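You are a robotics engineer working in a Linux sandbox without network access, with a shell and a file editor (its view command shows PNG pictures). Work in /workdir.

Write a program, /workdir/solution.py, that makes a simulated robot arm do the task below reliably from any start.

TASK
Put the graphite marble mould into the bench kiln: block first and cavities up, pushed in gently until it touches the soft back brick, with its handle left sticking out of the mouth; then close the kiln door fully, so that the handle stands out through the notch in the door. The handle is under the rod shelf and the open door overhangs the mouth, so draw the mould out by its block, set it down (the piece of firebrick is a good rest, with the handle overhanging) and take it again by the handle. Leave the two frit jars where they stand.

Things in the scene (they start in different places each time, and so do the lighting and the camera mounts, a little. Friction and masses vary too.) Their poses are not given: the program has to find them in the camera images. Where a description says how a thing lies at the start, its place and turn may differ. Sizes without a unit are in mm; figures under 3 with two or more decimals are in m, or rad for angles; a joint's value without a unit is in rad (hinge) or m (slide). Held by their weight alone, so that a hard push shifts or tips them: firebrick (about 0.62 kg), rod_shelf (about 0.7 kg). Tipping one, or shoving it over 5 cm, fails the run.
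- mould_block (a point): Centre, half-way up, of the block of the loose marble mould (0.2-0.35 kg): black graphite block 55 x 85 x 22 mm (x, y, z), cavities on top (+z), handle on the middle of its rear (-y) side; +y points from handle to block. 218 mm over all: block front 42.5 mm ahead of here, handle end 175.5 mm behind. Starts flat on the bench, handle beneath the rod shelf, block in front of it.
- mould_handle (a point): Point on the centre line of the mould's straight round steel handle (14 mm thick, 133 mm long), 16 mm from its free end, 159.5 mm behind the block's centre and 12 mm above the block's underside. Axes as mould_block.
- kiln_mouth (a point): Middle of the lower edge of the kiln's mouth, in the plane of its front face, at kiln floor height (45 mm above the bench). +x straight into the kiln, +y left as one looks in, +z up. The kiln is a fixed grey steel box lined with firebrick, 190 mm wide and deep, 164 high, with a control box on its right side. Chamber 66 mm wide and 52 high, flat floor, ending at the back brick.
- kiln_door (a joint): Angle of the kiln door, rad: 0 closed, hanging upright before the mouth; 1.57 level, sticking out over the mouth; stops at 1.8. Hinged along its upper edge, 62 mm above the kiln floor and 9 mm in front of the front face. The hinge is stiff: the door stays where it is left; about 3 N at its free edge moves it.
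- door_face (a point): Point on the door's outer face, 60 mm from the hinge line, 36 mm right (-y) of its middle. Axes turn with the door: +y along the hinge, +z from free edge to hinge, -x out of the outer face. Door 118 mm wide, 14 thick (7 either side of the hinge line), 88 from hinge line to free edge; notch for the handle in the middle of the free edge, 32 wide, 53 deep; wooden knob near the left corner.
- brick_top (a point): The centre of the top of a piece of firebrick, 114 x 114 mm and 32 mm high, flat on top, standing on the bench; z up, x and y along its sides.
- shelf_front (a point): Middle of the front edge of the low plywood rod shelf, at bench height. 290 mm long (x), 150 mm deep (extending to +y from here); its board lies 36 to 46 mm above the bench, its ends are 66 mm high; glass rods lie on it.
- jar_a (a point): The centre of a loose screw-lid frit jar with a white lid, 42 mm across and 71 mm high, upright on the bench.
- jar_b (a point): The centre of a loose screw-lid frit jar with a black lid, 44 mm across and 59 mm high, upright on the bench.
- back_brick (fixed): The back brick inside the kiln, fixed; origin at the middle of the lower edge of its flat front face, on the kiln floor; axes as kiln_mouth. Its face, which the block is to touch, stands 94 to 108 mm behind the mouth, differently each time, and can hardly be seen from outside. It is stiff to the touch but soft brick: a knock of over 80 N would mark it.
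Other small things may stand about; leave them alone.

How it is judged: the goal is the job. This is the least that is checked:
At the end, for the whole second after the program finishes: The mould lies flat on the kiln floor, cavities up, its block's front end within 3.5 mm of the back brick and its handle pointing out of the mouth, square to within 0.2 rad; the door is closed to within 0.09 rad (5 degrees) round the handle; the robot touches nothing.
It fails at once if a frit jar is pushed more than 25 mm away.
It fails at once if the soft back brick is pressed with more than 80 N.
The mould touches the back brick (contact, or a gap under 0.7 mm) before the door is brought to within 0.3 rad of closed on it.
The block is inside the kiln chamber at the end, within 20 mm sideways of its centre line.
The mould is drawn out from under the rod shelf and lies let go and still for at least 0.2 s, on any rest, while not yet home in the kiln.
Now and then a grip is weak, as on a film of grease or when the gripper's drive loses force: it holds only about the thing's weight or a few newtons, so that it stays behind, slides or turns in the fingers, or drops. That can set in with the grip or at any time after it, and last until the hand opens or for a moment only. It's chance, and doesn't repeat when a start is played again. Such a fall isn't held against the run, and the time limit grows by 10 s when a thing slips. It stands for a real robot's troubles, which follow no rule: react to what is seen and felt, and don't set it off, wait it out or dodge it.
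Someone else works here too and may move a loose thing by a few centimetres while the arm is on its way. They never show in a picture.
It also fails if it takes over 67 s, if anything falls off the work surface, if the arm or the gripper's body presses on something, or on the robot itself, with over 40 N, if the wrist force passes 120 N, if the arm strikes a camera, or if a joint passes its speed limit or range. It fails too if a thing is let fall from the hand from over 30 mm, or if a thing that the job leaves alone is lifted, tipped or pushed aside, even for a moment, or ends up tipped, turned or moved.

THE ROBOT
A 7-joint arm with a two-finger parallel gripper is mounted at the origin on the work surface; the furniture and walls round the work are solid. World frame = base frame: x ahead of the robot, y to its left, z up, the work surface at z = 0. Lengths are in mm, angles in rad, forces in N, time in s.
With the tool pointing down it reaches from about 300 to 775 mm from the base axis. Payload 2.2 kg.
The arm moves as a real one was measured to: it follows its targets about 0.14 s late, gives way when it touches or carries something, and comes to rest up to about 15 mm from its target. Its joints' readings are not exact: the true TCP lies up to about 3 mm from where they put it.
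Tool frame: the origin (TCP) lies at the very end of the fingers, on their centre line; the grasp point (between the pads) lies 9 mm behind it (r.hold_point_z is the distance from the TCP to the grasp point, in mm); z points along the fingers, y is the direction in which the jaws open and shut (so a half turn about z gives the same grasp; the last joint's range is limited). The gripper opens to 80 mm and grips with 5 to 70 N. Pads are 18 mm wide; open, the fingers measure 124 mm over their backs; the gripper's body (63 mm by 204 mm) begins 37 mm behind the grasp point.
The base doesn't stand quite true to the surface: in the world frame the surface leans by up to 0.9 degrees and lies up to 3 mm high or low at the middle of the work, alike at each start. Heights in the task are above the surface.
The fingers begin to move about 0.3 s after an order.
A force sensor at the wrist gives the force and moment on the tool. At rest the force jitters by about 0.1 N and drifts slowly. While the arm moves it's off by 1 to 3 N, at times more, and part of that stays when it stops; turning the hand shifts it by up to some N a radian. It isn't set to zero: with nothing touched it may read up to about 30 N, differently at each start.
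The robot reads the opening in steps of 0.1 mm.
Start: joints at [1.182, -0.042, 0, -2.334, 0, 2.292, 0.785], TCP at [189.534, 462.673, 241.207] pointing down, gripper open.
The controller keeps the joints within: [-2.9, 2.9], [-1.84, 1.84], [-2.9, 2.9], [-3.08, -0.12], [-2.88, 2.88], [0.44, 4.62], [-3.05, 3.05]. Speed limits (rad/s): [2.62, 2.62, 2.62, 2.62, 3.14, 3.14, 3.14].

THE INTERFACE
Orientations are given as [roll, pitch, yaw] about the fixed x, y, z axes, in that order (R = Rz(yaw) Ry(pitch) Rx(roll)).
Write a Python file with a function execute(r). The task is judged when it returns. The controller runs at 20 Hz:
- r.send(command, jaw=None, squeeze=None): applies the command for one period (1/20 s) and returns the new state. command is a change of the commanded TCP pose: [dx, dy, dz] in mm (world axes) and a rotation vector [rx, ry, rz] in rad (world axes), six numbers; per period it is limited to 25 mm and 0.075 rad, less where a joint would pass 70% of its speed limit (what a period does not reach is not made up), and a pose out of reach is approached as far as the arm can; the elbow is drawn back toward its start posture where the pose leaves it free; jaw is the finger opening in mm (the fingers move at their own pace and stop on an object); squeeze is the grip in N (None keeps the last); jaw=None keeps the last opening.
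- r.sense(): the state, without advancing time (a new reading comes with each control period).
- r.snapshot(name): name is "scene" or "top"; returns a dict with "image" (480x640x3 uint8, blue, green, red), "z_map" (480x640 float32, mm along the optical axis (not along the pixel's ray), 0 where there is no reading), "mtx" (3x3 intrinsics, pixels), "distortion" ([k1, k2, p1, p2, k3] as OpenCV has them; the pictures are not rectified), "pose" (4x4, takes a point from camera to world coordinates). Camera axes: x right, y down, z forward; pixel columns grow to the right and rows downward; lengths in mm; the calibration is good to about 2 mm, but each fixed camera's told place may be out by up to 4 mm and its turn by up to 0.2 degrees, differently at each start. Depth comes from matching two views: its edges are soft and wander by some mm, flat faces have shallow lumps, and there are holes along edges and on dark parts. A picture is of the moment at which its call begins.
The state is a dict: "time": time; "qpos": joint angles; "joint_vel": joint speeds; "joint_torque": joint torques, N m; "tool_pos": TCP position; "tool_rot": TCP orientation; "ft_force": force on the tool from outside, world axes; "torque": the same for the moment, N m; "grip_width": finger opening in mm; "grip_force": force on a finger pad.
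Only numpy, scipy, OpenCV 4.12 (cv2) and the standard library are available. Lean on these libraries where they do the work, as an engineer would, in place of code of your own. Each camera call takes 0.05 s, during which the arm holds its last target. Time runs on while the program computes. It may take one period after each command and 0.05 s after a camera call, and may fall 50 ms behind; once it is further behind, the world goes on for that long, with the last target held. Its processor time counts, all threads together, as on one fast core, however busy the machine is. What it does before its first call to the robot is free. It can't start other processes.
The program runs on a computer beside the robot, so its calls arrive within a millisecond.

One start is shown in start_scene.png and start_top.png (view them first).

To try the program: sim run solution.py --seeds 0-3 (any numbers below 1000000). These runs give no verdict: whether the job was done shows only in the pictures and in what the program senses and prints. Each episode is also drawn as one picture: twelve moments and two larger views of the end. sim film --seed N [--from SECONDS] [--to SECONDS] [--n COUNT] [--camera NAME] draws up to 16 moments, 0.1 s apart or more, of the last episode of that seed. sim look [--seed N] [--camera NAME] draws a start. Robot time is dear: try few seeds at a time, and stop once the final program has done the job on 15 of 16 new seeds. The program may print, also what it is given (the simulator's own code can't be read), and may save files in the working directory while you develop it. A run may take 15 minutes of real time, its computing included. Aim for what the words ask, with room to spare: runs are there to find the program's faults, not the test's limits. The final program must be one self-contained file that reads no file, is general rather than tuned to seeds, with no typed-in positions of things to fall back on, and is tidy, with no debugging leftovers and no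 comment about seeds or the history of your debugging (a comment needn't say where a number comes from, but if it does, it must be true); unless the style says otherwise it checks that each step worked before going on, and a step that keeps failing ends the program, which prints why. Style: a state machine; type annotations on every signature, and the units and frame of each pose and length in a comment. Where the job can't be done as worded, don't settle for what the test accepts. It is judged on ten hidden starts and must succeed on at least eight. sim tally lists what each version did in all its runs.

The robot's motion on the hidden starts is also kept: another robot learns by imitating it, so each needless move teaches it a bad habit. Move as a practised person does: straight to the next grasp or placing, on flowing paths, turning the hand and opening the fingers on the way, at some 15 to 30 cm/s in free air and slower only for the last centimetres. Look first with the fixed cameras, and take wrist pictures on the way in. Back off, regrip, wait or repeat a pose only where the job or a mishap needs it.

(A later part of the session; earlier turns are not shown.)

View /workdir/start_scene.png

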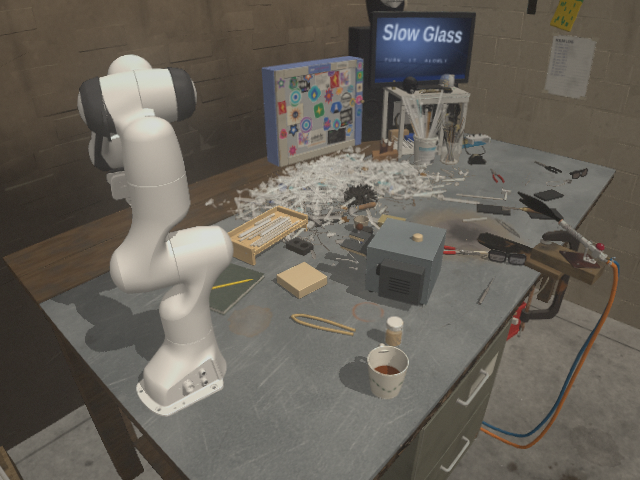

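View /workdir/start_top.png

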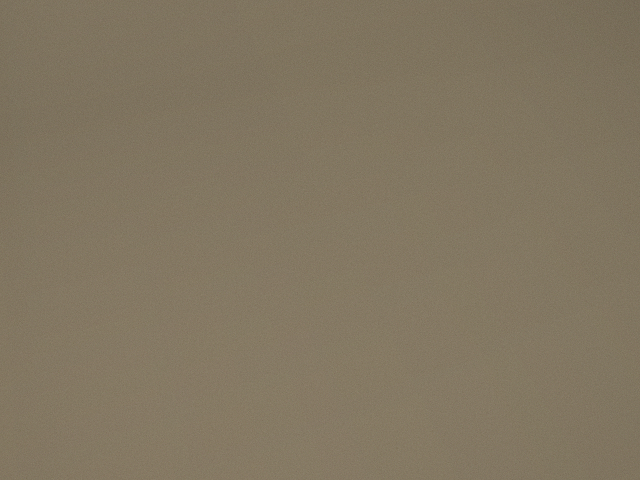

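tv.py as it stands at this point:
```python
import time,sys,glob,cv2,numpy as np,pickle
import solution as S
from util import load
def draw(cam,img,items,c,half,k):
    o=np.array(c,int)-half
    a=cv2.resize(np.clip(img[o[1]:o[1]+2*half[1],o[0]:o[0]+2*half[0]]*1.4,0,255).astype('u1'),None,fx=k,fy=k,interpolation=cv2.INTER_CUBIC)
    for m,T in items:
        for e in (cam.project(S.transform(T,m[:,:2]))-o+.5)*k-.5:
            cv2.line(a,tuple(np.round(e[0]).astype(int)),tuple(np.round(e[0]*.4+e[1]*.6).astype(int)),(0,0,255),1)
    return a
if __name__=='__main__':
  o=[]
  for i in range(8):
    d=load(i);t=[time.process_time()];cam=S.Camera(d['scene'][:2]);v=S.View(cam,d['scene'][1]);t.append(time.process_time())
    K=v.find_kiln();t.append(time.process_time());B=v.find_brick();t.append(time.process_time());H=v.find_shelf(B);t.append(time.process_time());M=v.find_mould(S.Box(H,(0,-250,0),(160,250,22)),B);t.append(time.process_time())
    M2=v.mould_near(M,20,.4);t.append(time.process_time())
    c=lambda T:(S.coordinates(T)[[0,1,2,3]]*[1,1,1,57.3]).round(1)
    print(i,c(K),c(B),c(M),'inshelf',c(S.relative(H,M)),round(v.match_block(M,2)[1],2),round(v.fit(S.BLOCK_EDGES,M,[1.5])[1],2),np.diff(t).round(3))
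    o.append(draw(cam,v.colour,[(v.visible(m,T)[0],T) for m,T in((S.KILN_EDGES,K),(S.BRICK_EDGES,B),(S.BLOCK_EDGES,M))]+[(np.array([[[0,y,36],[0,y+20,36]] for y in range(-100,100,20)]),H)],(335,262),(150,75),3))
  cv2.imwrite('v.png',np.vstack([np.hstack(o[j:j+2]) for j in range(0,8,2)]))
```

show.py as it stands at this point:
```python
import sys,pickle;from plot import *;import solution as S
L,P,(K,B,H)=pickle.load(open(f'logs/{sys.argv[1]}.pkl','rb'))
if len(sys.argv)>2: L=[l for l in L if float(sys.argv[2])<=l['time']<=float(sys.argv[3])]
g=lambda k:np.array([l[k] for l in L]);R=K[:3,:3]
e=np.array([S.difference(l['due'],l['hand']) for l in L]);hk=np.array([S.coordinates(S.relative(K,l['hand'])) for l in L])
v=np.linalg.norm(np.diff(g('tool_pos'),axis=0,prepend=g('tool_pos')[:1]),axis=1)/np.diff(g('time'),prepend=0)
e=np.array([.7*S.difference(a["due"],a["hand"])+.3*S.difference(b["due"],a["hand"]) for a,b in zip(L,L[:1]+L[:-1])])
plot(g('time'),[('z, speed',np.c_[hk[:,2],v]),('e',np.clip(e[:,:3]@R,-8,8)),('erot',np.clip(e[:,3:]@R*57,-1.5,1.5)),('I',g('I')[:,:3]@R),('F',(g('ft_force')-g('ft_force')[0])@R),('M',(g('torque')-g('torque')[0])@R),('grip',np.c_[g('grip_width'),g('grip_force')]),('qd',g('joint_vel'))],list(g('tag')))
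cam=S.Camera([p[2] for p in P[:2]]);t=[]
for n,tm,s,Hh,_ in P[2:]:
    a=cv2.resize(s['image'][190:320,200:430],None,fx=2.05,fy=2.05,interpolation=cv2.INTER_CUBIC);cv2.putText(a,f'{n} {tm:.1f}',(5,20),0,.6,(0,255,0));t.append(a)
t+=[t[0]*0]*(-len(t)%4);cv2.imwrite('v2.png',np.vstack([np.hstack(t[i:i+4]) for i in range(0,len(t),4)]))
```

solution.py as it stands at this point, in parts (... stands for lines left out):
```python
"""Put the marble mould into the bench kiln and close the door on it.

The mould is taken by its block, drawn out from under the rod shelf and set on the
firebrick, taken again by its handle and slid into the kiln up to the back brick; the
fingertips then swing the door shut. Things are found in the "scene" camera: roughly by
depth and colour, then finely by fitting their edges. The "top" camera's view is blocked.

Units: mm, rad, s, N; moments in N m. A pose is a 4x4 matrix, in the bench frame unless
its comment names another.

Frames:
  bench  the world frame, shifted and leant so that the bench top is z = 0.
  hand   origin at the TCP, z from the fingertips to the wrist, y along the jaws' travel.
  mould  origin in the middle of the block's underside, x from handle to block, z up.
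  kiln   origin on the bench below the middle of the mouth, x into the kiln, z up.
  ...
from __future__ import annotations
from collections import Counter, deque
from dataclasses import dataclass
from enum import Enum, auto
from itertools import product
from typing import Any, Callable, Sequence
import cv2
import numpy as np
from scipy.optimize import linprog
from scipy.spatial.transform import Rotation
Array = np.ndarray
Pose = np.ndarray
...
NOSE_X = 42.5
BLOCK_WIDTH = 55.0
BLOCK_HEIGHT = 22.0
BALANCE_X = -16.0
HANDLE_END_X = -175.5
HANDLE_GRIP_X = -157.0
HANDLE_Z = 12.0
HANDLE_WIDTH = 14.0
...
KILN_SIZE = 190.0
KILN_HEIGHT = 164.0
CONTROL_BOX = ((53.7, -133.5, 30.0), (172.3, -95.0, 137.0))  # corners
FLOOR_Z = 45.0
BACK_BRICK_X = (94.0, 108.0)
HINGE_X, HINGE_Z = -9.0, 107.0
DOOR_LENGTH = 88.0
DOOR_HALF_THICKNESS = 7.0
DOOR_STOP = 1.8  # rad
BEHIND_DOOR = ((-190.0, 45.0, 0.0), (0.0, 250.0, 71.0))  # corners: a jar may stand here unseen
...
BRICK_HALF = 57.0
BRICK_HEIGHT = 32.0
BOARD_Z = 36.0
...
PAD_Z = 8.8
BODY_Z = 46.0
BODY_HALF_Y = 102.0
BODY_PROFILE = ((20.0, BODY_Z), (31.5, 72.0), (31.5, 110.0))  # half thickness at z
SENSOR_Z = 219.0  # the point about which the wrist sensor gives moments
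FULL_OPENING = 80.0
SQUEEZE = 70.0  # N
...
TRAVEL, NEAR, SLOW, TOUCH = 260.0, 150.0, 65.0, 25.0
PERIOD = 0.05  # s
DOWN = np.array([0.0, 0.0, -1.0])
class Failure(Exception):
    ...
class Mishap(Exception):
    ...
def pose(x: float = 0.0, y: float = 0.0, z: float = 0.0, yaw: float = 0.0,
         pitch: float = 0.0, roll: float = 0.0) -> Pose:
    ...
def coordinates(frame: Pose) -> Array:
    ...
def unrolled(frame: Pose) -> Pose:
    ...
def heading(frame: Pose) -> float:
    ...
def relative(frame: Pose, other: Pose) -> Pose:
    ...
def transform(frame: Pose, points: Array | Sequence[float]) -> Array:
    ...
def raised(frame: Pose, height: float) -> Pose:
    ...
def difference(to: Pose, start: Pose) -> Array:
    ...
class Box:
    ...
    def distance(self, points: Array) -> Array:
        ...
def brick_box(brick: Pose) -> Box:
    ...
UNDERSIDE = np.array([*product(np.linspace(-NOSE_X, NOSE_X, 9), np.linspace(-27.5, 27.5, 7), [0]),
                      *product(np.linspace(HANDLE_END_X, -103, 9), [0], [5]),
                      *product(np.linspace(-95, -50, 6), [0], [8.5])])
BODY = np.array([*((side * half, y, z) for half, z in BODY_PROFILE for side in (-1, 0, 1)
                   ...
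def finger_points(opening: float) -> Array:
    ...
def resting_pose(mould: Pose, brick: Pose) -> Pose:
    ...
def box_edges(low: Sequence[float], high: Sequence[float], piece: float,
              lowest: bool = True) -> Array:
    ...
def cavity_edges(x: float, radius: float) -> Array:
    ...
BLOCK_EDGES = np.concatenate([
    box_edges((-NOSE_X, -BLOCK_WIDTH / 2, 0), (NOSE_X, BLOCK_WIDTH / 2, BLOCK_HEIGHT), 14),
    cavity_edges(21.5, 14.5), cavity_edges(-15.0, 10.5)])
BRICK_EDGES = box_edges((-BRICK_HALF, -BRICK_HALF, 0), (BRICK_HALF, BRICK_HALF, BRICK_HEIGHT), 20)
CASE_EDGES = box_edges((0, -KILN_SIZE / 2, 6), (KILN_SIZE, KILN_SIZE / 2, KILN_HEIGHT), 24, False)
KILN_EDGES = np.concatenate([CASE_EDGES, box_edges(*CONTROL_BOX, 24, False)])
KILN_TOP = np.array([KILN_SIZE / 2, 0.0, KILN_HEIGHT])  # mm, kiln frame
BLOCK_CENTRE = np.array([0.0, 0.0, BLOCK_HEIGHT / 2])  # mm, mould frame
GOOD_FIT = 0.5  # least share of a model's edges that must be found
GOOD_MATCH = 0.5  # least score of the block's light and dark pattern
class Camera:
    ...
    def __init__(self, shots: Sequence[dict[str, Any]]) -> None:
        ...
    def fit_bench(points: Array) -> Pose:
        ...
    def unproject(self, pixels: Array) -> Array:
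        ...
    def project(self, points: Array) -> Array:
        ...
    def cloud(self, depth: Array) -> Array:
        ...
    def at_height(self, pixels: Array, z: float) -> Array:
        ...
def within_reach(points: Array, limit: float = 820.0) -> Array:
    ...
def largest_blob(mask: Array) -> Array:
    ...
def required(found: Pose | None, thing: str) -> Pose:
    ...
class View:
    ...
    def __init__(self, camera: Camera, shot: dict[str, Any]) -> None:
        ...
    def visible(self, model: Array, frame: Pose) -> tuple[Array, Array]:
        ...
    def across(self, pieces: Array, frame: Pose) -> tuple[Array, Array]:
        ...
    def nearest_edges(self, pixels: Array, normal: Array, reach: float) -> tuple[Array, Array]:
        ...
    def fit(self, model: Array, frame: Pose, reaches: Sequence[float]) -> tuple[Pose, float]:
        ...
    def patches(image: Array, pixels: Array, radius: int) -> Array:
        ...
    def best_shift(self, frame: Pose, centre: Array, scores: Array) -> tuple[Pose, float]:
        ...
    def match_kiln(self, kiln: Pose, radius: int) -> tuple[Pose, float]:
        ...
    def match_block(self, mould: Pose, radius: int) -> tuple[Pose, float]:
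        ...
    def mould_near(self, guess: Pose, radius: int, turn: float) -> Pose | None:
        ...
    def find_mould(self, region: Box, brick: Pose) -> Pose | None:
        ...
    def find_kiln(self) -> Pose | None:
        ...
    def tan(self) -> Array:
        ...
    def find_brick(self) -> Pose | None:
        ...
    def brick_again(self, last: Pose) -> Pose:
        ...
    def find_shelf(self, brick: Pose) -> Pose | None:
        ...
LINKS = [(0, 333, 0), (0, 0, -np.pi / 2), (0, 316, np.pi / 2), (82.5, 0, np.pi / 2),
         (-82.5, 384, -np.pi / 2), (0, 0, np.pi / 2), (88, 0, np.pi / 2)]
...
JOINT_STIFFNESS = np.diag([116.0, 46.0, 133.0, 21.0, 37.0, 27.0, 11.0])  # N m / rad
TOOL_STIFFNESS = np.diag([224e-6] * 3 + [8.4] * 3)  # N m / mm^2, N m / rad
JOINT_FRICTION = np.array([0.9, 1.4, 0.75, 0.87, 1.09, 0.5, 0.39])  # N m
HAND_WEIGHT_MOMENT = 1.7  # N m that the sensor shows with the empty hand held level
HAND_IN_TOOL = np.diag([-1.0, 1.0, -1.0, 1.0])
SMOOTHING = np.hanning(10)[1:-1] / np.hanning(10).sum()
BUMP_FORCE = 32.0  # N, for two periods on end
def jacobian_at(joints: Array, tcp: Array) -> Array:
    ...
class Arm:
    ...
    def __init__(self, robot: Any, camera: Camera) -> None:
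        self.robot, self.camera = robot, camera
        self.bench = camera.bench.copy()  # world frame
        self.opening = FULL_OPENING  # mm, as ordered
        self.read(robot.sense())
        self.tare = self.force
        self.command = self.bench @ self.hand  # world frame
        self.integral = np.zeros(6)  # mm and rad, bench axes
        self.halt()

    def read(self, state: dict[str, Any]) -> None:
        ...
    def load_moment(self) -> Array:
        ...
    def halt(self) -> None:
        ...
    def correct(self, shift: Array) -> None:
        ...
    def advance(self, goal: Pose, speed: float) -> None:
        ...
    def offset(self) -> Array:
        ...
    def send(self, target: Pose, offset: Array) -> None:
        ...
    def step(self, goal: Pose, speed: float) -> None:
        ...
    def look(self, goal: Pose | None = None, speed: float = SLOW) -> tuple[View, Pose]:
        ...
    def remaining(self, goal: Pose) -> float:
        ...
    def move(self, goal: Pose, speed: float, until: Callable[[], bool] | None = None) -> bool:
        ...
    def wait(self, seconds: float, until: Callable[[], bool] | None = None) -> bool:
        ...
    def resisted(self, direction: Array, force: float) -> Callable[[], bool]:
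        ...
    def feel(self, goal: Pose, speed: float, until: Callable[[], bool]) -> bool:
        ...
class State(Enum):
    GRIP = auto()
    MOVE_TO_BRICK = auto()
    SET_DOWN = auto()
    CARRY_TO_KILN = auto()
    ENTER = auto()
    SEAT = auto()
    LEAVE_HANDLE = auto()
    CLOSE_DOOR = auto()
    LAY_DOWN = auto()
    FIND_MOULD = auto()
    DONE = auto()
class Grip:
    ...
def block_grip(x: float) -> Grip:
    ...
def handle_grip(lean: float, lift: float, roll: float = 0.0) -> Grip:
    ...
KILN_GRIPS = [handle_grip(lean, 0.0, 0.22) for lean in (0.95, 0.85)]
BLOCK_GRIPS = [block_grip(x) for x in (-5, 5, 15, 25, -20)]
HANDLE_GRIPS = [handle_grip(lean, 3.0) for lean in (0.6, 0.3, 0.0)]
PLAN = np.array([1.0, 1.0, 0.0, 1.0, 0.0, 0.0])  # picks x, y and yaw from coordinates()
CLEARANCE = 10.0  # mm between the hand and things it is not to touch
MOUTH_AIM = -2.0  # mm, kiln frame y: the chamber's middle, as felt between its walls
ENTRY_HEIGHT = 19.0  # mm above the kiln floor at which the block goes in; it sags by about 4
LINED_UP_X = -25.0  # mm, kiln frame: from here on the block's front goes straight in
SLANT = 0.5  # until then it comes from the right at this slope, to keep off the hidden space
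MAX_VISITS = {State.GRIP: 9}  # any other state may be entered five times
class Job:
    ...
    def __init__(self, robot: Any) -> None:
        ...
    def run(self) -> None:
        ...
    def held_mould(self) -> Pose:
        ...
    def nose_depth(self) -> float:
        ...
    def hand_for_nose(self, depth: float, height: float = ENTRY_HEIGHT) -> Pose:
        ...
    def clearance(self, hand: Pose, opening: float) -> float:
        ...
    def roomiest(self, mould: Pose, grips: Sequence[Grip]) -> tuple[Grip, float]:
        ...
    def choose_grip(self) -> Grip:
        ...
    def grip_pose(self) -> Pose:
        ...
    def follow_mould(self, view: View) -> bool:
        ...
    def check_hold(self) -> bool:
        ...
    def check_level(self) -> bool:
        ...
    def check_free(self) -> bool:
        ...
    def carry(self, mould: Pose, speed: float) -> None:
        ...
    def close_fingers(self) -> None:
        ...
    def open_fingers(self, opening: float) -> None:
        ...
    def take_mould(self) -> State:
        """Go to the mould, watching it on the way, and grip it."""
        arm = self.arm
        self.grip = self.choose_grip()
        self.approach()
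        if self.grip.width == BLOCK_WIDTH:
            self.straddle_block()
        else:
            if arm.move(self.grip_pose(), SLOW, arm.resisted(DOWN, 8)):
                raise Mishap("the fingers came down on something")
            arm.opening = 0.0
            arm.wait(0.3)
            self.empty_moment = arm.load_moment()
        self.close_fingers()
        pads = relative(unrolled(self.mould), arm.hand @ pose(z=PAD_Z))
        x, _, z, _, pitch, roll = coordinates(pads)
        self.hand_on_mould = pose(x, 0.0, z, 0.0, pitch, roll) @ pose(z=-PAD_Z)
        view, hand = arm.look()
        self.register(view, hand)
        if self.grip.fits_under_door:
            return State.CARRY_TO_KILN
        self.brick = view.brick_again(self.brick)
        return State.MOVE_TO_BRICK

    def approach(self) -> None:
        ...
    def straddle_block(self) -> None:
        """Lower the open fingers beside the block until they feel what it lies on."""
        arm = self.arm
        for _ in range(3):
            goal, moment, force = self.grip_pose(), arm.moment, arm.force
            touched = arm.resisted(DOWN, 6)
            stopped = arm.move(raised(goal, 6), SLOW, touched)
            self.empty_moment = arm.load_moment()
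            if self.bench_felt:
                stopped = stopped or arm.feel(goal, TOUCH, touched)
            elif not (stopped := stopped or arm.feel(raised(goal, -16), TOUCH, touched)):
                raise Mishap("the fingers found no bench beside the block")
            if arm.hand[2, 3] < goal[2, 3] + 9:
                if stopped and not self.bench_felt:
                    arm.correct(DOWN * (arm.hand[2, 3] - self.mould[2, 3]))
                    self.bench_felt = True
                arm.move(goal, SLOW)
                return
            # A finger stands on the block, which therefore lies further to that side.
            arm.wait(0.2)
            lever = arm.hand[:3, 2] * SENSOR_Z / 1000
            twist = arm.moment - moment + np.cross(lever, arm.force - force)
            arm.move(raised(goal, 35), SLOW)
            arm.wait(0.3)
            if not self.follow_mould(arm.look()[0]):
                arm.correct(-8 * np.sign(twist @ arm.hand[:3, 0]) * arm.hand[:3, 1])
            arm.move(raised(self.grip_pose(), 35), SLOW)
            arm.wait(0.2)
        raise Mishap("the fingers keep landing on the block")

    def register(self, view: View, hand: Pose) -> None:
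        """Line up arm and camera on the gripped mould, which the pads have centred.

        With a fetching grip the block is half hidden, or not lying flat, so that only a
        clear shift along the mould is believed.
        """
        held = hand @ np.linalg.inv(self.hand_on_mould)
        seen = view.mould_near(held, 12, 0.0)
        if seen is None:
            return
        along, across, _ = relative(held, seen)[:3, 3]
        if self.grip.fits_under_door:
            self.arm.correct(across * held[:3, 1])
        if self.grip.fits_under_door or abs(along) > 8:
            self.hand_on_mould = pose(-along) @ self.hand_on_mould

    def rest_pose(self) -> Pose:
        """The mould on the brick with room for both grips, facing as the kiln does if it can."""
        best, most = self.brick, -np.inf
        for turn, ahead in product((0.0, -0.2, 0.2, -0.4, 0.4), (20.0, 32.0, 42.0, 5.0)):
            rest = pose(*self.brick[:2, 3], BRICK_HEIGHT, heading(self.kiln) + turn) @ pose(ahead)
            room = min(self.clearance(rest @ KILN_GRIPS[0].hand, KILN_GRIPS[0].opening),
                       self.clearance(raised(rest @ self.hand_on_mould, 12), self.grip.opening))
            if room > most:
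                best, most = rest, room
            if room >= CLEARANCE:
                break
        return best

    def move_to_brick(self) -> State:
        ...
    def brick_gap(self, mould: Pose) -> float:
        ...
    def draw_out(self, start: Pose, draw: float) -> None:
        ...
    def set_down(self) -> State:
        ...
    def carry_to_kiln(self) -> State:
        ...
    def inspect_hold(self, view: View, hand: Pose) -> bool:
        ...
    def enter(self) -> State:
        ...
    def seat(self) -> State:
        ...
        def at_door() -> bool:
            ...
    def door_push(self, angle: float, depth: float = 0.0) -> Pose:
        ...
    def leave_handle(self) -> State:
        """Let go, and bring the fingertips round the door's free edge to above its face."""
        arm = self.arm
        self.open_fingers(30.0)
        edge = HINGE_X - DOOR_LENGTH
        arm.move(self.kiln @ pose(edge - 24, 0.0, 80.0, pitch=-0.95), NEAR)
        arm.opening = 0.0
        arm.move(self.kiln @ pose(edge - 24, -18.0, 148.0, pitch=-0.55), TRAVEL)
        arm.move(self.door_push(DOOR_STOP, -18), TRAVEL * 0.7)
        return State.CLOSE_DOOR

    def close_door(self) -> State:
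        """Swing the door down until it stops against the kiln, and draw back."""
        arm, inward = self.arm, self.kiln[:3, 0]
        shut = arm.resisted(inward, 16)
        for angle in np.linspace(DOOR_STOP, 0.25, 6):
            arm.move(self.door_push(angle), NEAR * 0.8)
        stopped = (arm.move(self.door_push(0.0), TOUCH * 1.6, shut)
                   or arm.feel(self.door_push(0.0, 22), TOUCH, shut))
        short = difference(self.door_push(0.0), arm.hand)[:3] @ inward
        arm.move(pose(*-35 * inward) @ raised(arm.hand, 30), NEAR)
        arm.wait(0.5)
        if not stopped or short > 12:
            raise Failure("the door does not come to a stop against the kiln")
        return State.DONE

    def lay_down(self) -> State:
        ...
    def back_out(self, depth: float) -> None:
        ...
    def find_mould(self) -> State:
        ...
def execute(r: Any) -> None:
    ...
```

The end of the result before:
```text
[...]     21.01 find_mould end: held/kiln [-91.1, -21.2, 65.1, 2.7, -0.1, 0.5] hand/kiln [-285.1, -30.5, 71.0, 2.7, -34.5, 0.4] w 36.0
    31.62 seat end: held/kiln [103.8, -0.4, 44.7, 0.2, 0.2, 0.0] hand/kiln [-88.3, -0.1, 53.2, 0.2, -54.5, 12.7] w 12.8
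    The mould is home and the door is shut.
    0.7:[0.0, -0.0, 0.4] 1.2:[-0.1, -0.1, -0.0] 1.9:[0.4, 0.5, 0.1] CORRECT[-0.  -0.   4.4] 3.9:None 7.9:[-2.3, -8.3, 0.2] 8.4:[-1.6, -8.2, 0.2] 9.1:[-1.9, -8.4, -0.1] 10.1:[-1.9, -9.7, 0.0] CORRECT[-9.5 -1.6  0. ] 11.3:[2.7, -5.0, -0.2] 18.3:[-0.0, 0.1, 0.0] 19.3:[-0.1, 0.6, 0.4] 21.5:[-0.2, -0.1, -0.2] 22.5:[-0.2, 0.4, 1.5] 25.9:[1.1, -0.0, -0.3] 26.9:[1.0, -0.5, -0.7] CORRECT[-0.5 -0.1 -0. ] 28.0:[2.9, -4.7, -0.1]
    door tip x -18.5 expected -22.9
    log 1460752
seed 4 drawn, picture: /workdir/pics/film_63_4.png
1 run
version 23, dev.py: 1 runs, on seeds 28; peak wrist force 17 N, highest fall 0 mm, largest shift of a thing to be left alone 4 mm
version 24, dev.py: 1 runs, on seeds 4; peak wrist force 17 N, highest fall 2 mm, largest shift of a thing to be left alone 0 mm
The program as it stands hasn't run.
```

```bash
cd /workdir && python3 show.py 1460752 17 22; cp v.png v3.png; cat > z3.py <<'E'
from tv import *
L,P,(K,B,H)=pickle.load(open('logs/1181324.pkl','rb'));cam=S.Camera([p[2] for p in P[:2]]);o=[]
for p in P:
    if p[0]=='carry_to_kiln':
        l=min(L,key=lambda l:abs(l['time']-p[1]));held=l['held'];v=S.View(cam,p[2]);seen=v.mould_near(held,14,.13);print(p[1],S.coordinates(S.relative(held,seen)).round(2),v.match_block(seen,1)[1],v.fit(S.BLOCK_EDGES,seen,[1.5])[1])
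        c=cam.project(held[:3,3]);o+=[draw(cam,v.colour,it,c,(35,28),8) for it in ([],[(v.visible(S.BLOCK_EDGES,held)[0],held)],[(v.visible(S.BLOCK_EDGES,seen)[0],seen)])]
for l in L:
    if 10.3<l['time']<12.5: print(round(l['time'],2),round(l['grip_width'],1),round(l['grip_force']),(l['torque']@K[:3,:3]).round(2)[1],end=' | ')
cv2.imwrite('v.png',np.vstack([np.hstack(o[:3]),np.hstack(o[3:6])]))
E
python3 z3.py
```

View /workdir/v.png

View /workdir/v3.png

```text
11.7917 [15.35 -7.07  0.13 -0.08 -0.    0.  ] 0.9060719776153564 0.6985799813818967
24.7417 [ 6.28  5.61  0.03 -0.02  0.    0.  ] 0.9215205097198487 0.7443473427248447
10.34 15.3 0 1.79 | 10.39 12.8 70 1.65 | 10.44 12.8 70 1.76 | 10.49 12.8 70 1.85 | 10.59 13.1 44 1.84 | 10.64 13.1 39 1.88 | 10.69 13.2 38 1.9 | 10.74 13.2 38 1.94 | 10.79 13.2 38 1.96 | 10.84 13.2 38 1.96 | 10.89 13.2 38 2.03 | 10.94 13.2 38 2.05 | 10.99 13.2 38 2.03 | 11.04 12.8 70 2.3 | 11.09 12.8 70 2.67 | 11.14 12.8 70 2.76 | 11.19 12.8 70 2.61 | 11.24 12.8 70 2.72 | 11.29 12.8 70 2.81 | 11.34 12.8 70 2.75 | 11.39 12.8 70 2.7 | 11.44 12.8 70 2.66 | 11.49 12.8 70 2.72 | 11.54 12.8 70 2.8 | 11.59 12.8 70 2.79 | 11.64 12.8 70 2.74 | 11.69 12.8 70 2.73 | 11.74 12.8 70 2.76 | 11.79 12.8 70 2.76 | 11.89 12.8 70 2.69 | 11.94 12.8 70 2.69 | 11.99 12.8 70 2.8 | 12.04 12.8 70 2.81 | 12.09 12.8 70 2.77 | 12.14 12.8 70 2.76 | 12.19 12.8 70 2.78 | 12.24 12.8 70 2.81 | 12.29 12.8 70 2.86 | 12.34 12.8 70 2.87 | 12.39 12.8 70 2.86 | 12.44 12.8 70 2.82 | 12.49 13.9 5 1.95 |
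```

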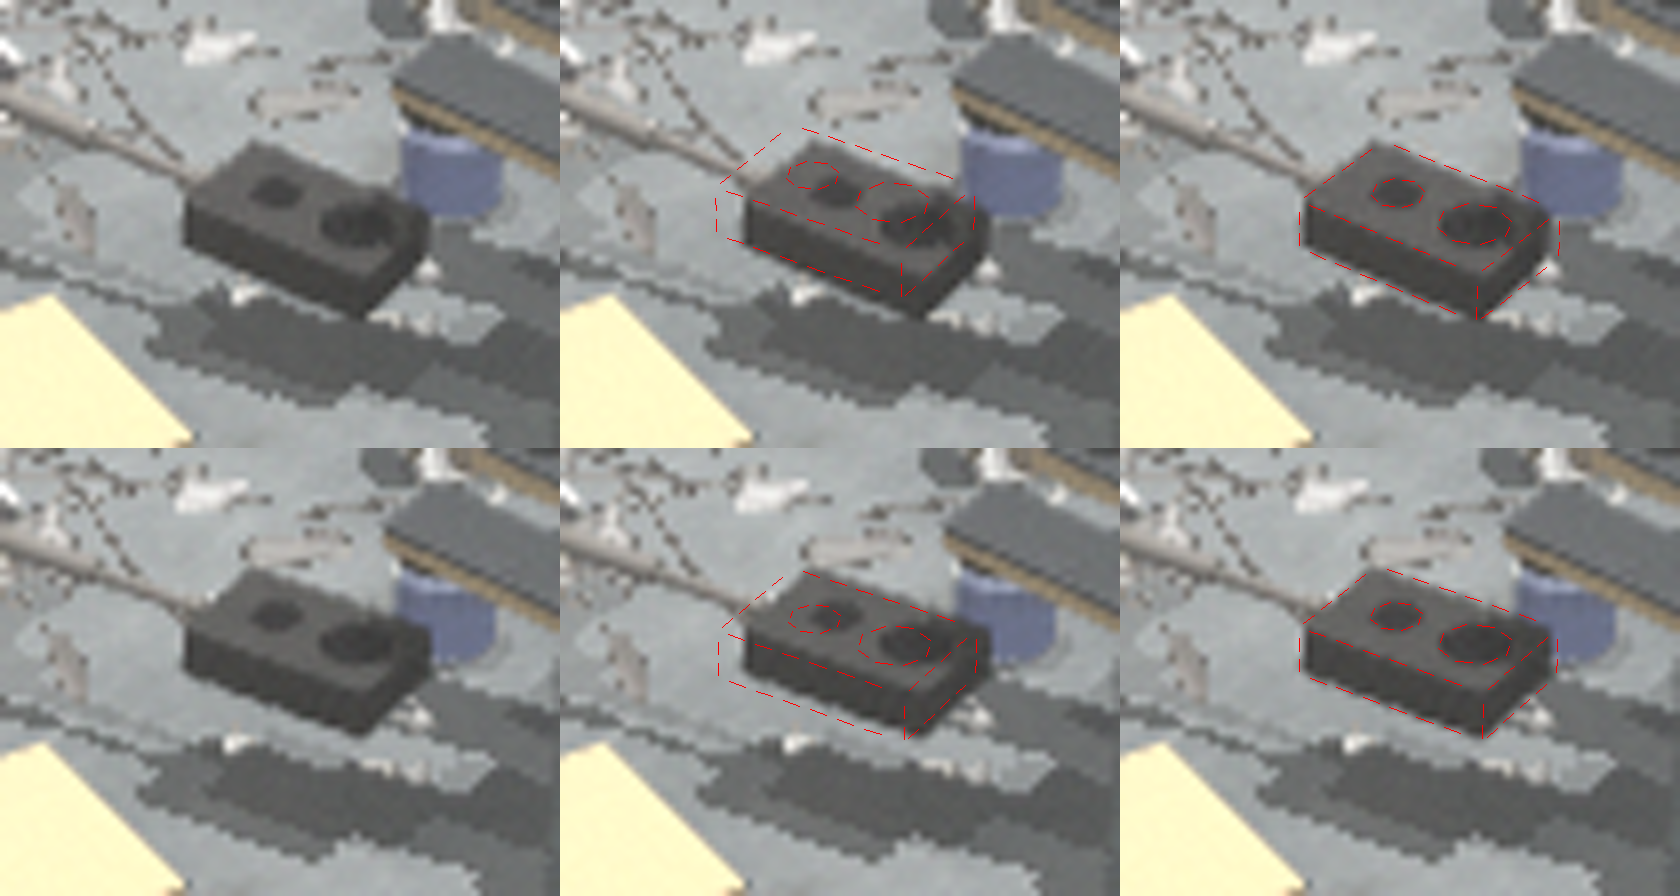

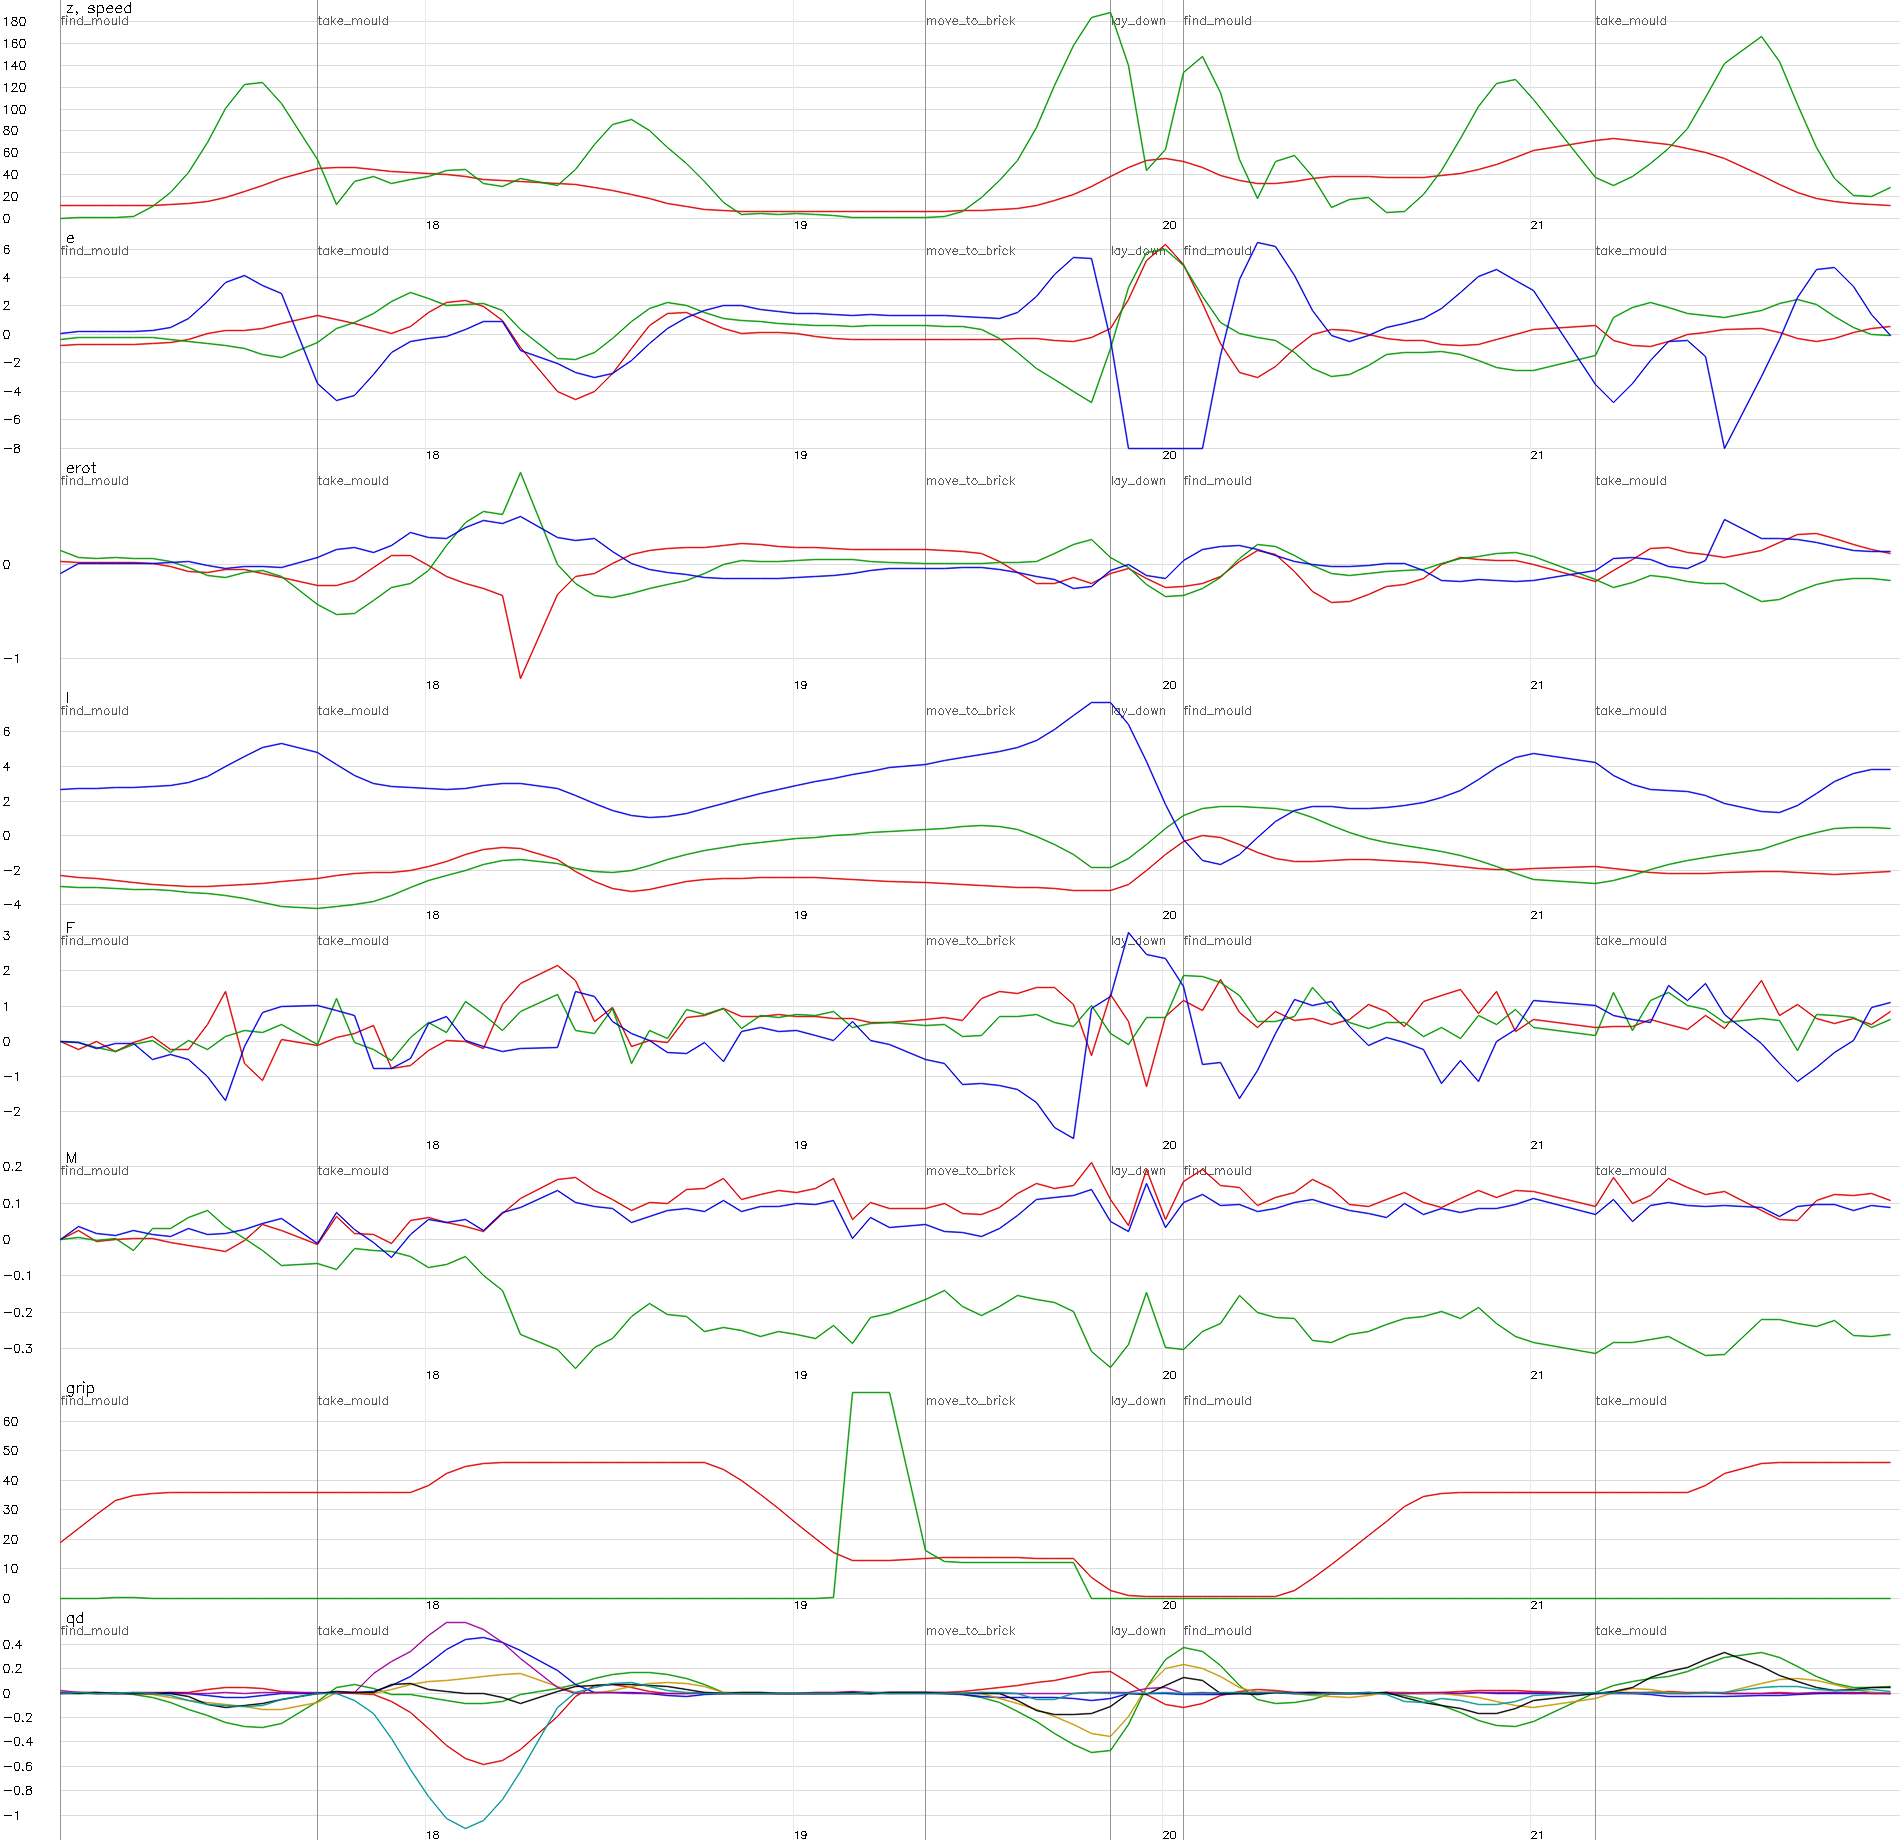

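```bash
cd /workdir && awk 'length>100{print FILENAME": "FNR}' solution.py; python3 -m pyflakes solution.py 2>&1 | head; python3 - <<'E'
import ast,re
src=open('solution.py').read();t=ast.parse(src)
for n in ast.walk(t):
    if isinstance(n,ast.FunctionDef):
        if n.returns is None or any(a.annotation is None and a.arg!='self' for a in n.args.args): print('unannotated',n.name)
        if not ast.get_docstring(n): print('no doc',n.name)
        if len(re.findall(r'\b'+n.name+r'\b',src))<2: print('unused',n.name)
for n in re.findall(r'^([A-Z_]+)\b',src,re.M):
    if len(re.findall(r'\b'+n+r'\b',src))<2: print('unused',n)
print(re.findall(r'(?i)seed|debug|todo',src))
E
sed -n '30,100p;670,800p' solution.py; sed -n '1030,1100p' solution.py
```

```text
unused execute
no doc __init__
no doc __init__
no doc __init__
no doc __init__
no doc at_door
[]
from scipy.spatial.transform import Rotation

Array = np.ndarray
Pose = np.ndarray

# Mould (mm, mould frame).
NOSE_X = 42.5
BLOCK_WIDTH = 55.0
BLOCK_HEIGHT = 22.0
BALANCE_X = -16.0
HANDLE_END_X = -175.5
HANDLE_GRIP_X = -157.0
HANDLE_Z = 12.0
HANDLE_WIDTH = 14.0

# Kiln (mm, kiln frame).
KILN_SIZE = 190.0
KILN_HEIGHT = 164.0
CONTROL_BOX = ((53.7, -133.5, 30.0), (172.3, -95.0, 137.0))  # corners
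FLOOR_Z = 45.0
BACK_BRICK_X = (94.0, 108.0)
HINGE_X, HINGE_Z = -9.0, 107.0
DOOR_LENGTH = 88.0
DOOR_HALF_THICKNESS = 7.0
DOOR_STOP = 1.8  # rad
BEHIND_DOOR = ((-190.0, 45.0, 0.0), (0.0, 250.0, 71.0))  # corners: a jar may stand here unseen

# Firebrick (mm, brick frame) and the underside of the shelf's board (mm above the bench).
BRICK_HALF = 57.0
BRICK_HEIGHT = 32.0
BOARD_Z = 36.0

# Hand (mm, hand frame).
PAD_Z = 8.8
BODY_Z = 46.0
BODY_HALF_Y = 102.0
BODY_PROFILE = ((20.0, BODY_Z), (31.5, 72.0), (31.5, 110.0))  # half thickness at z
SENSOR_Z = 219.0  # the point about which the wrist sensor gives moments
FULL_OPENING = 80.0
SQUEEZE = 70.0  # N

# Speeds of the TCP (mm/s).
TRAVEL, NEAR, SLOW, TOUCH = 260.0, 150.0, 65.0, 25.0
PERIOD = 0.05  # s
DOWN = np.array([0.0, 0.0, -1.0])


class Failure(Exception):
    """The job cannot go on."""


class Mishap(Exception):
    """The mould slipped or the hand ran into something: let go and look again."""


# ---------------------------------------------------------------------------- geometry

def pose(x: float = 0.0, y: float = 0.0, z: float = 0.0, yaw: float = 0.0,
         pitch: float = 0.0, roll: float = 0.0) -> Pose:
    """The pose at (x, y, z) mm, turned by yaw, rolled (y axis up), then dipped (x axis down)."""
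    (cy, cp, cr), (sy, sp, sr) = np.cos((yaw, pitch, roll)), np.sin((yaw, pitch, roll))
    return np.array([[cy * cp - sy * sr * sp, -sy * cr, cy * sp + sy * sr * cp, x],
                     [sy * cp + cy * sr * sp, cy * cr, sy * sp - cy * sr * cp, y],
                     [-cr * sp, sr, cr * cp, z], [0.0, 0.0, 0.0, 1.0]])


def coordinates(frame: Pose) -> Array:
    """The arguments of pose() for a frame."""
    return np.r_[frame[:3, 3], np.arctan2(-frame[0, 1], frame[1, 1]),
                 np.arctan2(-frame[2, 0], frame[2, 2]), np.arcsin(frame[2, 1])]

# ------------------------------------------------------------------------------ the job

class State(Enum):
    GRIP = auto()
    MOVE_TO_BRICK = auto()
    SET_DOWN = auto()
    CARRY_TO_KILN = auto()
    ENTER = auto()
    SEAT = auto()
    LEAVE_HANDLE = auto()
    CLOSE_DOOR = auto()
    LAY_DOWN = auto()
    FIND_MOULD = auto()
    DONE = auto()


@dataclass
class Grip:
    """A way to hold the mould."""
    hand: Pose  # mould frame
    opening: float  # mm, on the way in
    width: float  # mm, when holding
    hover: float  # mm above the grip, from where the hand comes straight down
    fits_under_door: bool = False


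def block_grip(x: float) -> Grip:
    """From above, across the block at x (mm, mould frame)."""
    return Grip(pose(x, 0.0, 3.0), FULL_OPENING, BLOCK_WIDTH, 50.0)


def handle_grip(lean: float, lift: float, roll: float = 0.0) -> Grip:
    """By the handle's end, leant back and rolled (rad), the pads lift (mm) above its axis."""
    hand = pose(HANDLE_GRIP_X, 0.0, HANDLE_Z + lift, 0.0, -lean, roll) @ pose(z=-PAD_Z)
    return Grip(hand, 46.0, HANDLE_WIDTH, 24.0, lean > 0.8)


# The lean keeps the gripper's body behind the door; the roll lifts its left end over a jar.
KILN_GRIPS = [handle_grip(lean, 0.0, 0.22) for lean in (0.95, 0.85)]
BLOCK_GRIPS = [block_grip(x) for x in (-5, 5, 15, 25, -20)]
HANDLE_GRIPS = [handle_grip(lean, 3.0) for lean in (0.6, 0.3, 0.0)]
PLAN = np.array([1.0, 1.0, 0.0, 1.0, 0.0, 0.0])  # picks x, y and yaw from coordinates()
CLEARANCE = 10.0  # mm between the hand and things it is not to touch
MOUTH_AIM = -2.0  # mm, kiln frame y: the chamber's middle, as felt between its walls
ENTRY_HEIGHT = 19.0  # mm above the kiln floor at which the block goes in; it sags by about 4
LINED_UP_X = -25.0  # mm, kiln frame: from here on the block's front goes straight in
SLANT = 0.5  # until then it comes from the right at this slope, to keep off the hidden space
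MAX_VISITS = {State.GRIP: 9}  # any other state may be entered five times


class Job:
    """The state machine. Each step checks its own result and names the next state."""

    def __init__(self, robot: Any) -> None:
        shots = [robot.snapshot("scene") for _ in range(2)]
        self.camera = Camera(shots)
        view = View(self.camera, shots[-1])
        self.kiln = required(view.find_kiln(), "kiln")
        self.brick = required(view.find_brick(), "firebrick")
        self.shelf = required(view.find_shelf(self.brick), "rod shelf")
        before_shelf = Box(self.shelf, (0, -250, 0), (160, 250, BLOCK_HEIGHT))
        self.mould = required(view.find_mould(before_shelf, self.brick), "mould")  # as it last lay
        self.arm = Arm(robot, self.camera)
        self.grip = BLOCK_GRIPS[0]
        self.hand_on_mould = self.grip.hand  # mould frame, as gripped
        self.rest = self.rest_pose()  # where the mould is to be set down
        self.bench_felt = False
        self.empty_moment = self.arm.load_moment()  # bench axes, just before the grip
        self.snagged = 0  # periods for which the carried block has been dragging
        self.aim = MOUTH_AIM  # mm, kiln frame y, at which the block is to enter
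        self.misses = 0  # times the block has met the rim of the mouth

    def run(self) -> None:
        """Step through the states until the job is done."""
        steps: dict[State, Callable[[], State]] = {
            State.GRIP: self.take_mould, State.MOVE_TO_BRICK: self.move_to_brick,
            State.SET_DOWN: self.set_down, State.CARRY_TO_KILN: self.carry_to_kiln,
            State.ENTER: self.enter, State.SEAT: self.seat,
            State.LEAVE_HANDLE: self.leave_handle, State.CLOSE_DOOR: self.close_door,
            State.LAY_DOWN: self.lay_down, State.FIND_MOULD: self.find_mould}
        state, visits = State.GRIP, Counter()
        while state is not State.DONE:
            visits[state] += 1
            if visits[state] > MAX_VISITS.get(state, 5):
                raise Failure(f"{state.name} keeps failing")
            try:
                state = steps[state]()
            except Mishap as mishap:
                if state in (State.SEAT, State.LEAVE_HANDLE, State.CLOSE_DOOR):
                    raise Failure(f"{state.name}: {mishap}") from mishap
                print(f"{state.name}: {mishap}")
                self.arm.halt()
                state = State.FIND_MOULD if state is State.GRIP else State.LAY_DOWN

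    # ---- what is known about the scene

    def held_mould(self) -> Pose:
        """Where the mould is if it has kept its place in the hand."""
        return self.arm.hand @ np.linalg.inv(self.hand_on_mould)

    def nose_depth(self) -> float:
        """How far the held block's front is inside the kiln (mm, kiln frame x)."""
        return float(relative(self.kiln, self.held_mould() @ pose(NOSE_X))[0, 3])

    def hand_for_nose(self, depth: float, height: float = ENTRY_HEIGHT) -> Pose:
        """The hand pose with the block's front at depth, height above the kiln floor (mm)."""
        across = self.aim - SLANT * max(LINED_UP_X - depth, 0.0)
        return self.kiln @ pose(depth - NOSE_X, across, FLOOR_Z + height) @ self.hand_on_mould

    def clearance(self, hand: Pose, opening: float) -> float:
        """The least distance (mm) from the hand at a pose and opening to any obstacle.

        The space that the door hides from the camera counts as tight, but not as taken.
        """
        body = transform(hand, BODY)
        points = np.concatenate([body, transform(hand, finger_points(opening))])
        obstacles = [brick_box(self.brick), Box(self.shelf, (-150, -220, 0), (0, 220, 58)),
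                     Box(self.kiln, (0, -140, 0), (KILN_SIZE, 95, KILN_HEIGHT)),
                     Box(self.kiln, (HINGE_X - DOOR_LENGTH, -59, 90), (0, 59, 400))]
        unseen = max(Box(self.kiln, *BEHIND_DOOR).distance(points).min(), CLEARANCE / 3)
        return min(body[:, 2].min(), unseen, *(box.distance(points).min() for box in obstacles))

    def roomiest(self, mould: Pose, grips: Sequence[Grip]) -> tuple[Grip, float]:
        """The first grip with full clearance, or else the one with most; and that (mm)."""
        upright = unrolled(mould)
        return max(((grip, min(self.clearance(upright @ grip.hand, grip.opening), CLEARANCE))
                    for grip in grips), key=lambda choice: choice[1])

    def choose_grip(self) -> Grip:
        """A kiln grip if the mould lies flat on the brick, else a grip to fetch it there."""
        if self.mould[2, 2] > 0.998 and self.mould[2, 3] > BRICK_HEIGHT - 3:
            raise Mishap("the block did not meet the brick")
        x, y, z, yaw = coordinates(self.held_mould())[:4]
        self.mould = pose(x, y, BRICK_HEIGHT, yaw)
        self.open_fingers(self.grip.opening)
        arm.move(raised(arm.hand, 28), NEAR)
        return State.GRIP if z < BRICK_HEIGHT + 6 else State.FIND_MOULD

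    def carry_to_kiln(self) -> State:
        """Lift the mould by its handle and line it up before the mouth."""
        arm = self.arm
        arm.move(raised(arm.hand, 22), NEAR * 0.7, self.check_level)
        arm.move(self.hand_for_nose(-70), TRAVEL * 0.8, self.check_level)
        self.inspect_hold(*arm.look(self.hand_for_nose(LINED_UP_X), NEAR * 0.7))
        return State.ENTER

    def inspect_hold(self, view: View, hand: Pose) -> bool:
        """Allow for any turn or slide of the handle between the pads; True if there was."""
        held = hand @ np.linalg.inv(self.hand_on_mould)
        seen = view.mould_near(held, 14, 0.13)
        if seen is None:
            return False
        # The pads keep the block in the hand's middle plane: follow the line of sight there.
        x, y, z, _, _, roll = coordinates(self.hand_on_mould @ pose(z=PAD_Z))
        pads = pose(x, y, z, roll=roll)  # mould frame
        centre = transform(relative(held @ pads, seen), BLOCK_CENTRE)
        sight = centre - transform(np.linalg.inv(held @ pads), self.camera.eye)
        now = centre - sight * centre[1] / sight[1]
        was = transform(np.linalg.inv(pads), BLOCK_CENTRE)
        sag = np.arctan2(was[2], was[0]) - np.arctan2(now[2], now[0])
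        slide = np.linalg.norm(now) - np.linalg.norm(was)
        if sag > 0.2 or slide > 9:
            raise Mishap("the handle has shifted in the fingers")
        if abs(sag) < 0.05 and abs(slide) < 5:
            return False
        slip = pads @ pose(pitch=sag) @ pose(slide) @ np.linalg.inv(pads)
        self.hand_on_mould = relative(slip, self.hand_on_mould)
        return True

    def enter(self) -> State:
        """Pass the block through the mouth and let it down onto the kiln floor."""
        arm = self.arm
        arm.move(self.hand_for_nose(LINED_UP_X), NEAR * 0.7, self.check_level)
        moment, force = arm.moment, arm.force
        blocked = arm.resisted(self.kiln[:3, 0], 7)
        legs = ((15, ENTRY_HEIGHT, SLOW * 0.8), (60, 9, NEAR * 0.6), (82, 0, SLOW))
        if not any(arm.move(self.hand_for_nose(depth, height), speed,
                            lambda: self.check_level() or blocked())
                   for depth, height, speed in legs):
            return State.SEAT
        print(f"ENTER: the block was stopped at {self.nose_depth():.0f} mm")
        nose = transform(self.held_mould(), (NOSE_X, 0.0, 0.0))
        lever = (transform(arm.hand, (0.0, 0.0, SENSOR_Z)) - nose) / 1000
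        twist = (arm.moment - moment + np.cross(lever, arm.force - force))[2]
        arm.move(self.hand_for_nose(LINED_UP_X), SLOW, self.check_hold)
        arm.move(self.hand_for_nose(-100), NEAR, self.check_level)
        arm.wait(0.3, self.check_level)
        if not self.inspect_hold(*arm.look()):
            self.misses += 1
            self.aim -= np.sign(twist) * (4 + self.misses)
        return State.ENTER

    def seat(self) -> State:
        """Slide the block up to the back brick; take a fresh grip if the handle slips."""
        arm, inward = self.arm, self.kiln[:3, 0]
        firm = arm.resisted(inward, 8)

        def at_door() -> bool:
            body = transform(relative(self.kiln, arm.hand), BODY)
            return bool(body[:, 0].max() > HINGE_X - DOOR_LENGTH - 3)

        arm.feel(self.hand_for_nose(BACK_BRICK_X[1] + 15, 0), TOUCH, lambda: firm() or at_door())
```

```bash
cd /workdir && cat > e3.py <<'E'
exec(open('ed.py').read())
rep('''        self.kiln = required(view.find_kiln(), "kiln")
''','''        # Poses in the bench frame (mm); the mould's is the one in which it last lay.
        self.kiln = required(view.find_kiln(), "kiln")
''')
rep('''(160, 250, BLOCK_HEIGHT))
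''','''(160, 250, BLOCK_HEIGHT))  # mm, shelf frame
''')
rep('''"mould")  # as it last lay''','''"mould")''')
rep("# mould frame, as gripped","# mm, mould frame, as gripped")
rep("# where the mould is to be set down","# mm, bench frame: where the mould is to be set down")
rep("# bench axes, just before the grip","# N m, bench axes, just before the grip")
rep("    hand: Pose  # mould frame","    hand: Pose  # mm, mould frame")
rep('''        obstacles = [brick_box''','''        # Brick, shelf, kiln with its control box, and open door (mm, each in its own frame).
        obstacles = [brick_box''')
rep('''        legs = ((15''','''        # Depth of the block's front and height above the floor (mm, kiln axes), and speed.
        legs = ((15''')
rep('''        def at_door() -> bool:
''','''        def at_door() -> bool:
            """Whether the gripper's body has come up to the door's free edge."""
''')
rep("        edge = HINGE_X - DOOR_LENGTH\n","        edge = HINGE_X - DOOR_LENGTH  # mm, kiln frame x, of the open door\n")
rep("arm.hand)[:3] @ inward\n","arm.hand)[:3] @ inward  # mm, kiln frame x\n")
rep("        pads = pose(x, y, z, roll=roll)  # mould frame","        pads = pose(x, y, z, roll=roll)  # mm, mould frame")
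rep("np.arctan2(now[2], now[0])\n","np.arctan2(now[2], now[0])  # rad\n")
rep("np.linalg.norm(now) - np.linalg.norm(was)\n","np.linalg.norm(now) - np.linalg.norm(was)  # mm along the handle\n")
rep('''arm.hand @ pose(z=PAD_Z))
        x, _, z''','''arm.hand @ pose(z=PAD_Z))  # mm, mould frame
        x, _, z''')
rep("            lever = arm.hand[:3, 2] * SENSOR_Z / 1000\n","            lever = arm.hand[:3, 2] * SENSOR_Z / 1000  # m, bench axes\n")
rep("- nose) / 1000\n","- nose) / 1000  # m, bench axes\n")
rep("        along, across, _ = relative(held, seen)[:3, 3]\n","        along, across, _ = relative(held, seen)[:3, 3]  # mm, mould frame\n")
rep('''        for turn, ahead in product(''','''        # Turn (rad) from the kiln's heading, and how far (mm) ahead of the brick's middle.
        for turn, ahead in product(''')
rep("else 30.0\n","else 30.0  # mm up\n")
rep('''        self.command = self.bench @ self.hand  # world frame''','''        self.command = self.bench @ self.hand  # mm, world frame''')
rep('''camera.bench.copy()  # world frame''','''camera.bench.copy()  # mm, world frame''')
rep('''Units: mm, rad, s, N; moments in N m. A pose is a 4x4 matrix, in the bench frame unless
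its comment names another.''','''Units: every length is in mm, with rad, s, N and N m, unless its comment says otherwise.
A pose is a 4x4 matrix (mm), in the bench frame unless its comment names another.''')
save()
E
python3 e3.py; awk 'length>100{print FILENAME": "FNR}' solution.py; python3 -c "import solution"; md5sum solution.py; sim run solution.py --seeds 100-103
```

```text
440e8faa1aa736255218e54da9a9a790  solution.py
seed 100: ran (22.16 s, 0.16 s of it while the program computed)
  peaks (forces smoothed over 0.04 s; joint_speed as a share of its limit): {'wrist_N': 20.38, 'joint_speed': 0.55}
  printed:
    The mould is home and the door is shut.
seed 101: ran (21.61 s, 0.11 s of it while the program computed)
  peaks (forces smoothed over 0.04 s; joint_speed as a share of its limit): {'wrist_N': 21.07, 'joint_speed': 0.54}
  printed:
    The mould is home and the door is shut.
seed 102: ran (22.27 s, 0.12 s of it while the program computed)
  peaks (forces smoothed over 0.04 s; joint_speed as a share of its limit): {'wrist_N': 20.42, 'joint_speed': 0.54}
  printed:
    The mould is home and the door is shut.
seed 103: ran (21.8 s, 0.2 s of it while the program computed)
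  peaks (forces smoothed over 0.04 s; joint_speed as a share of its limit): {'wrist_N': 20.66, 'joint_speed': 0.67}
  printed:
    The mould is home and the door is shut.
seed 100 drawn, picture: /workdir/pics/film_67_100.png
seed 101 drawn, picture: /workdir/pics/film_67_101.png
seed 102 drawn, picture: /workdir/pics/film_67_102.png
seed 103 drawn, picture: /workdir/pics/film_67_103.png
4 run
```

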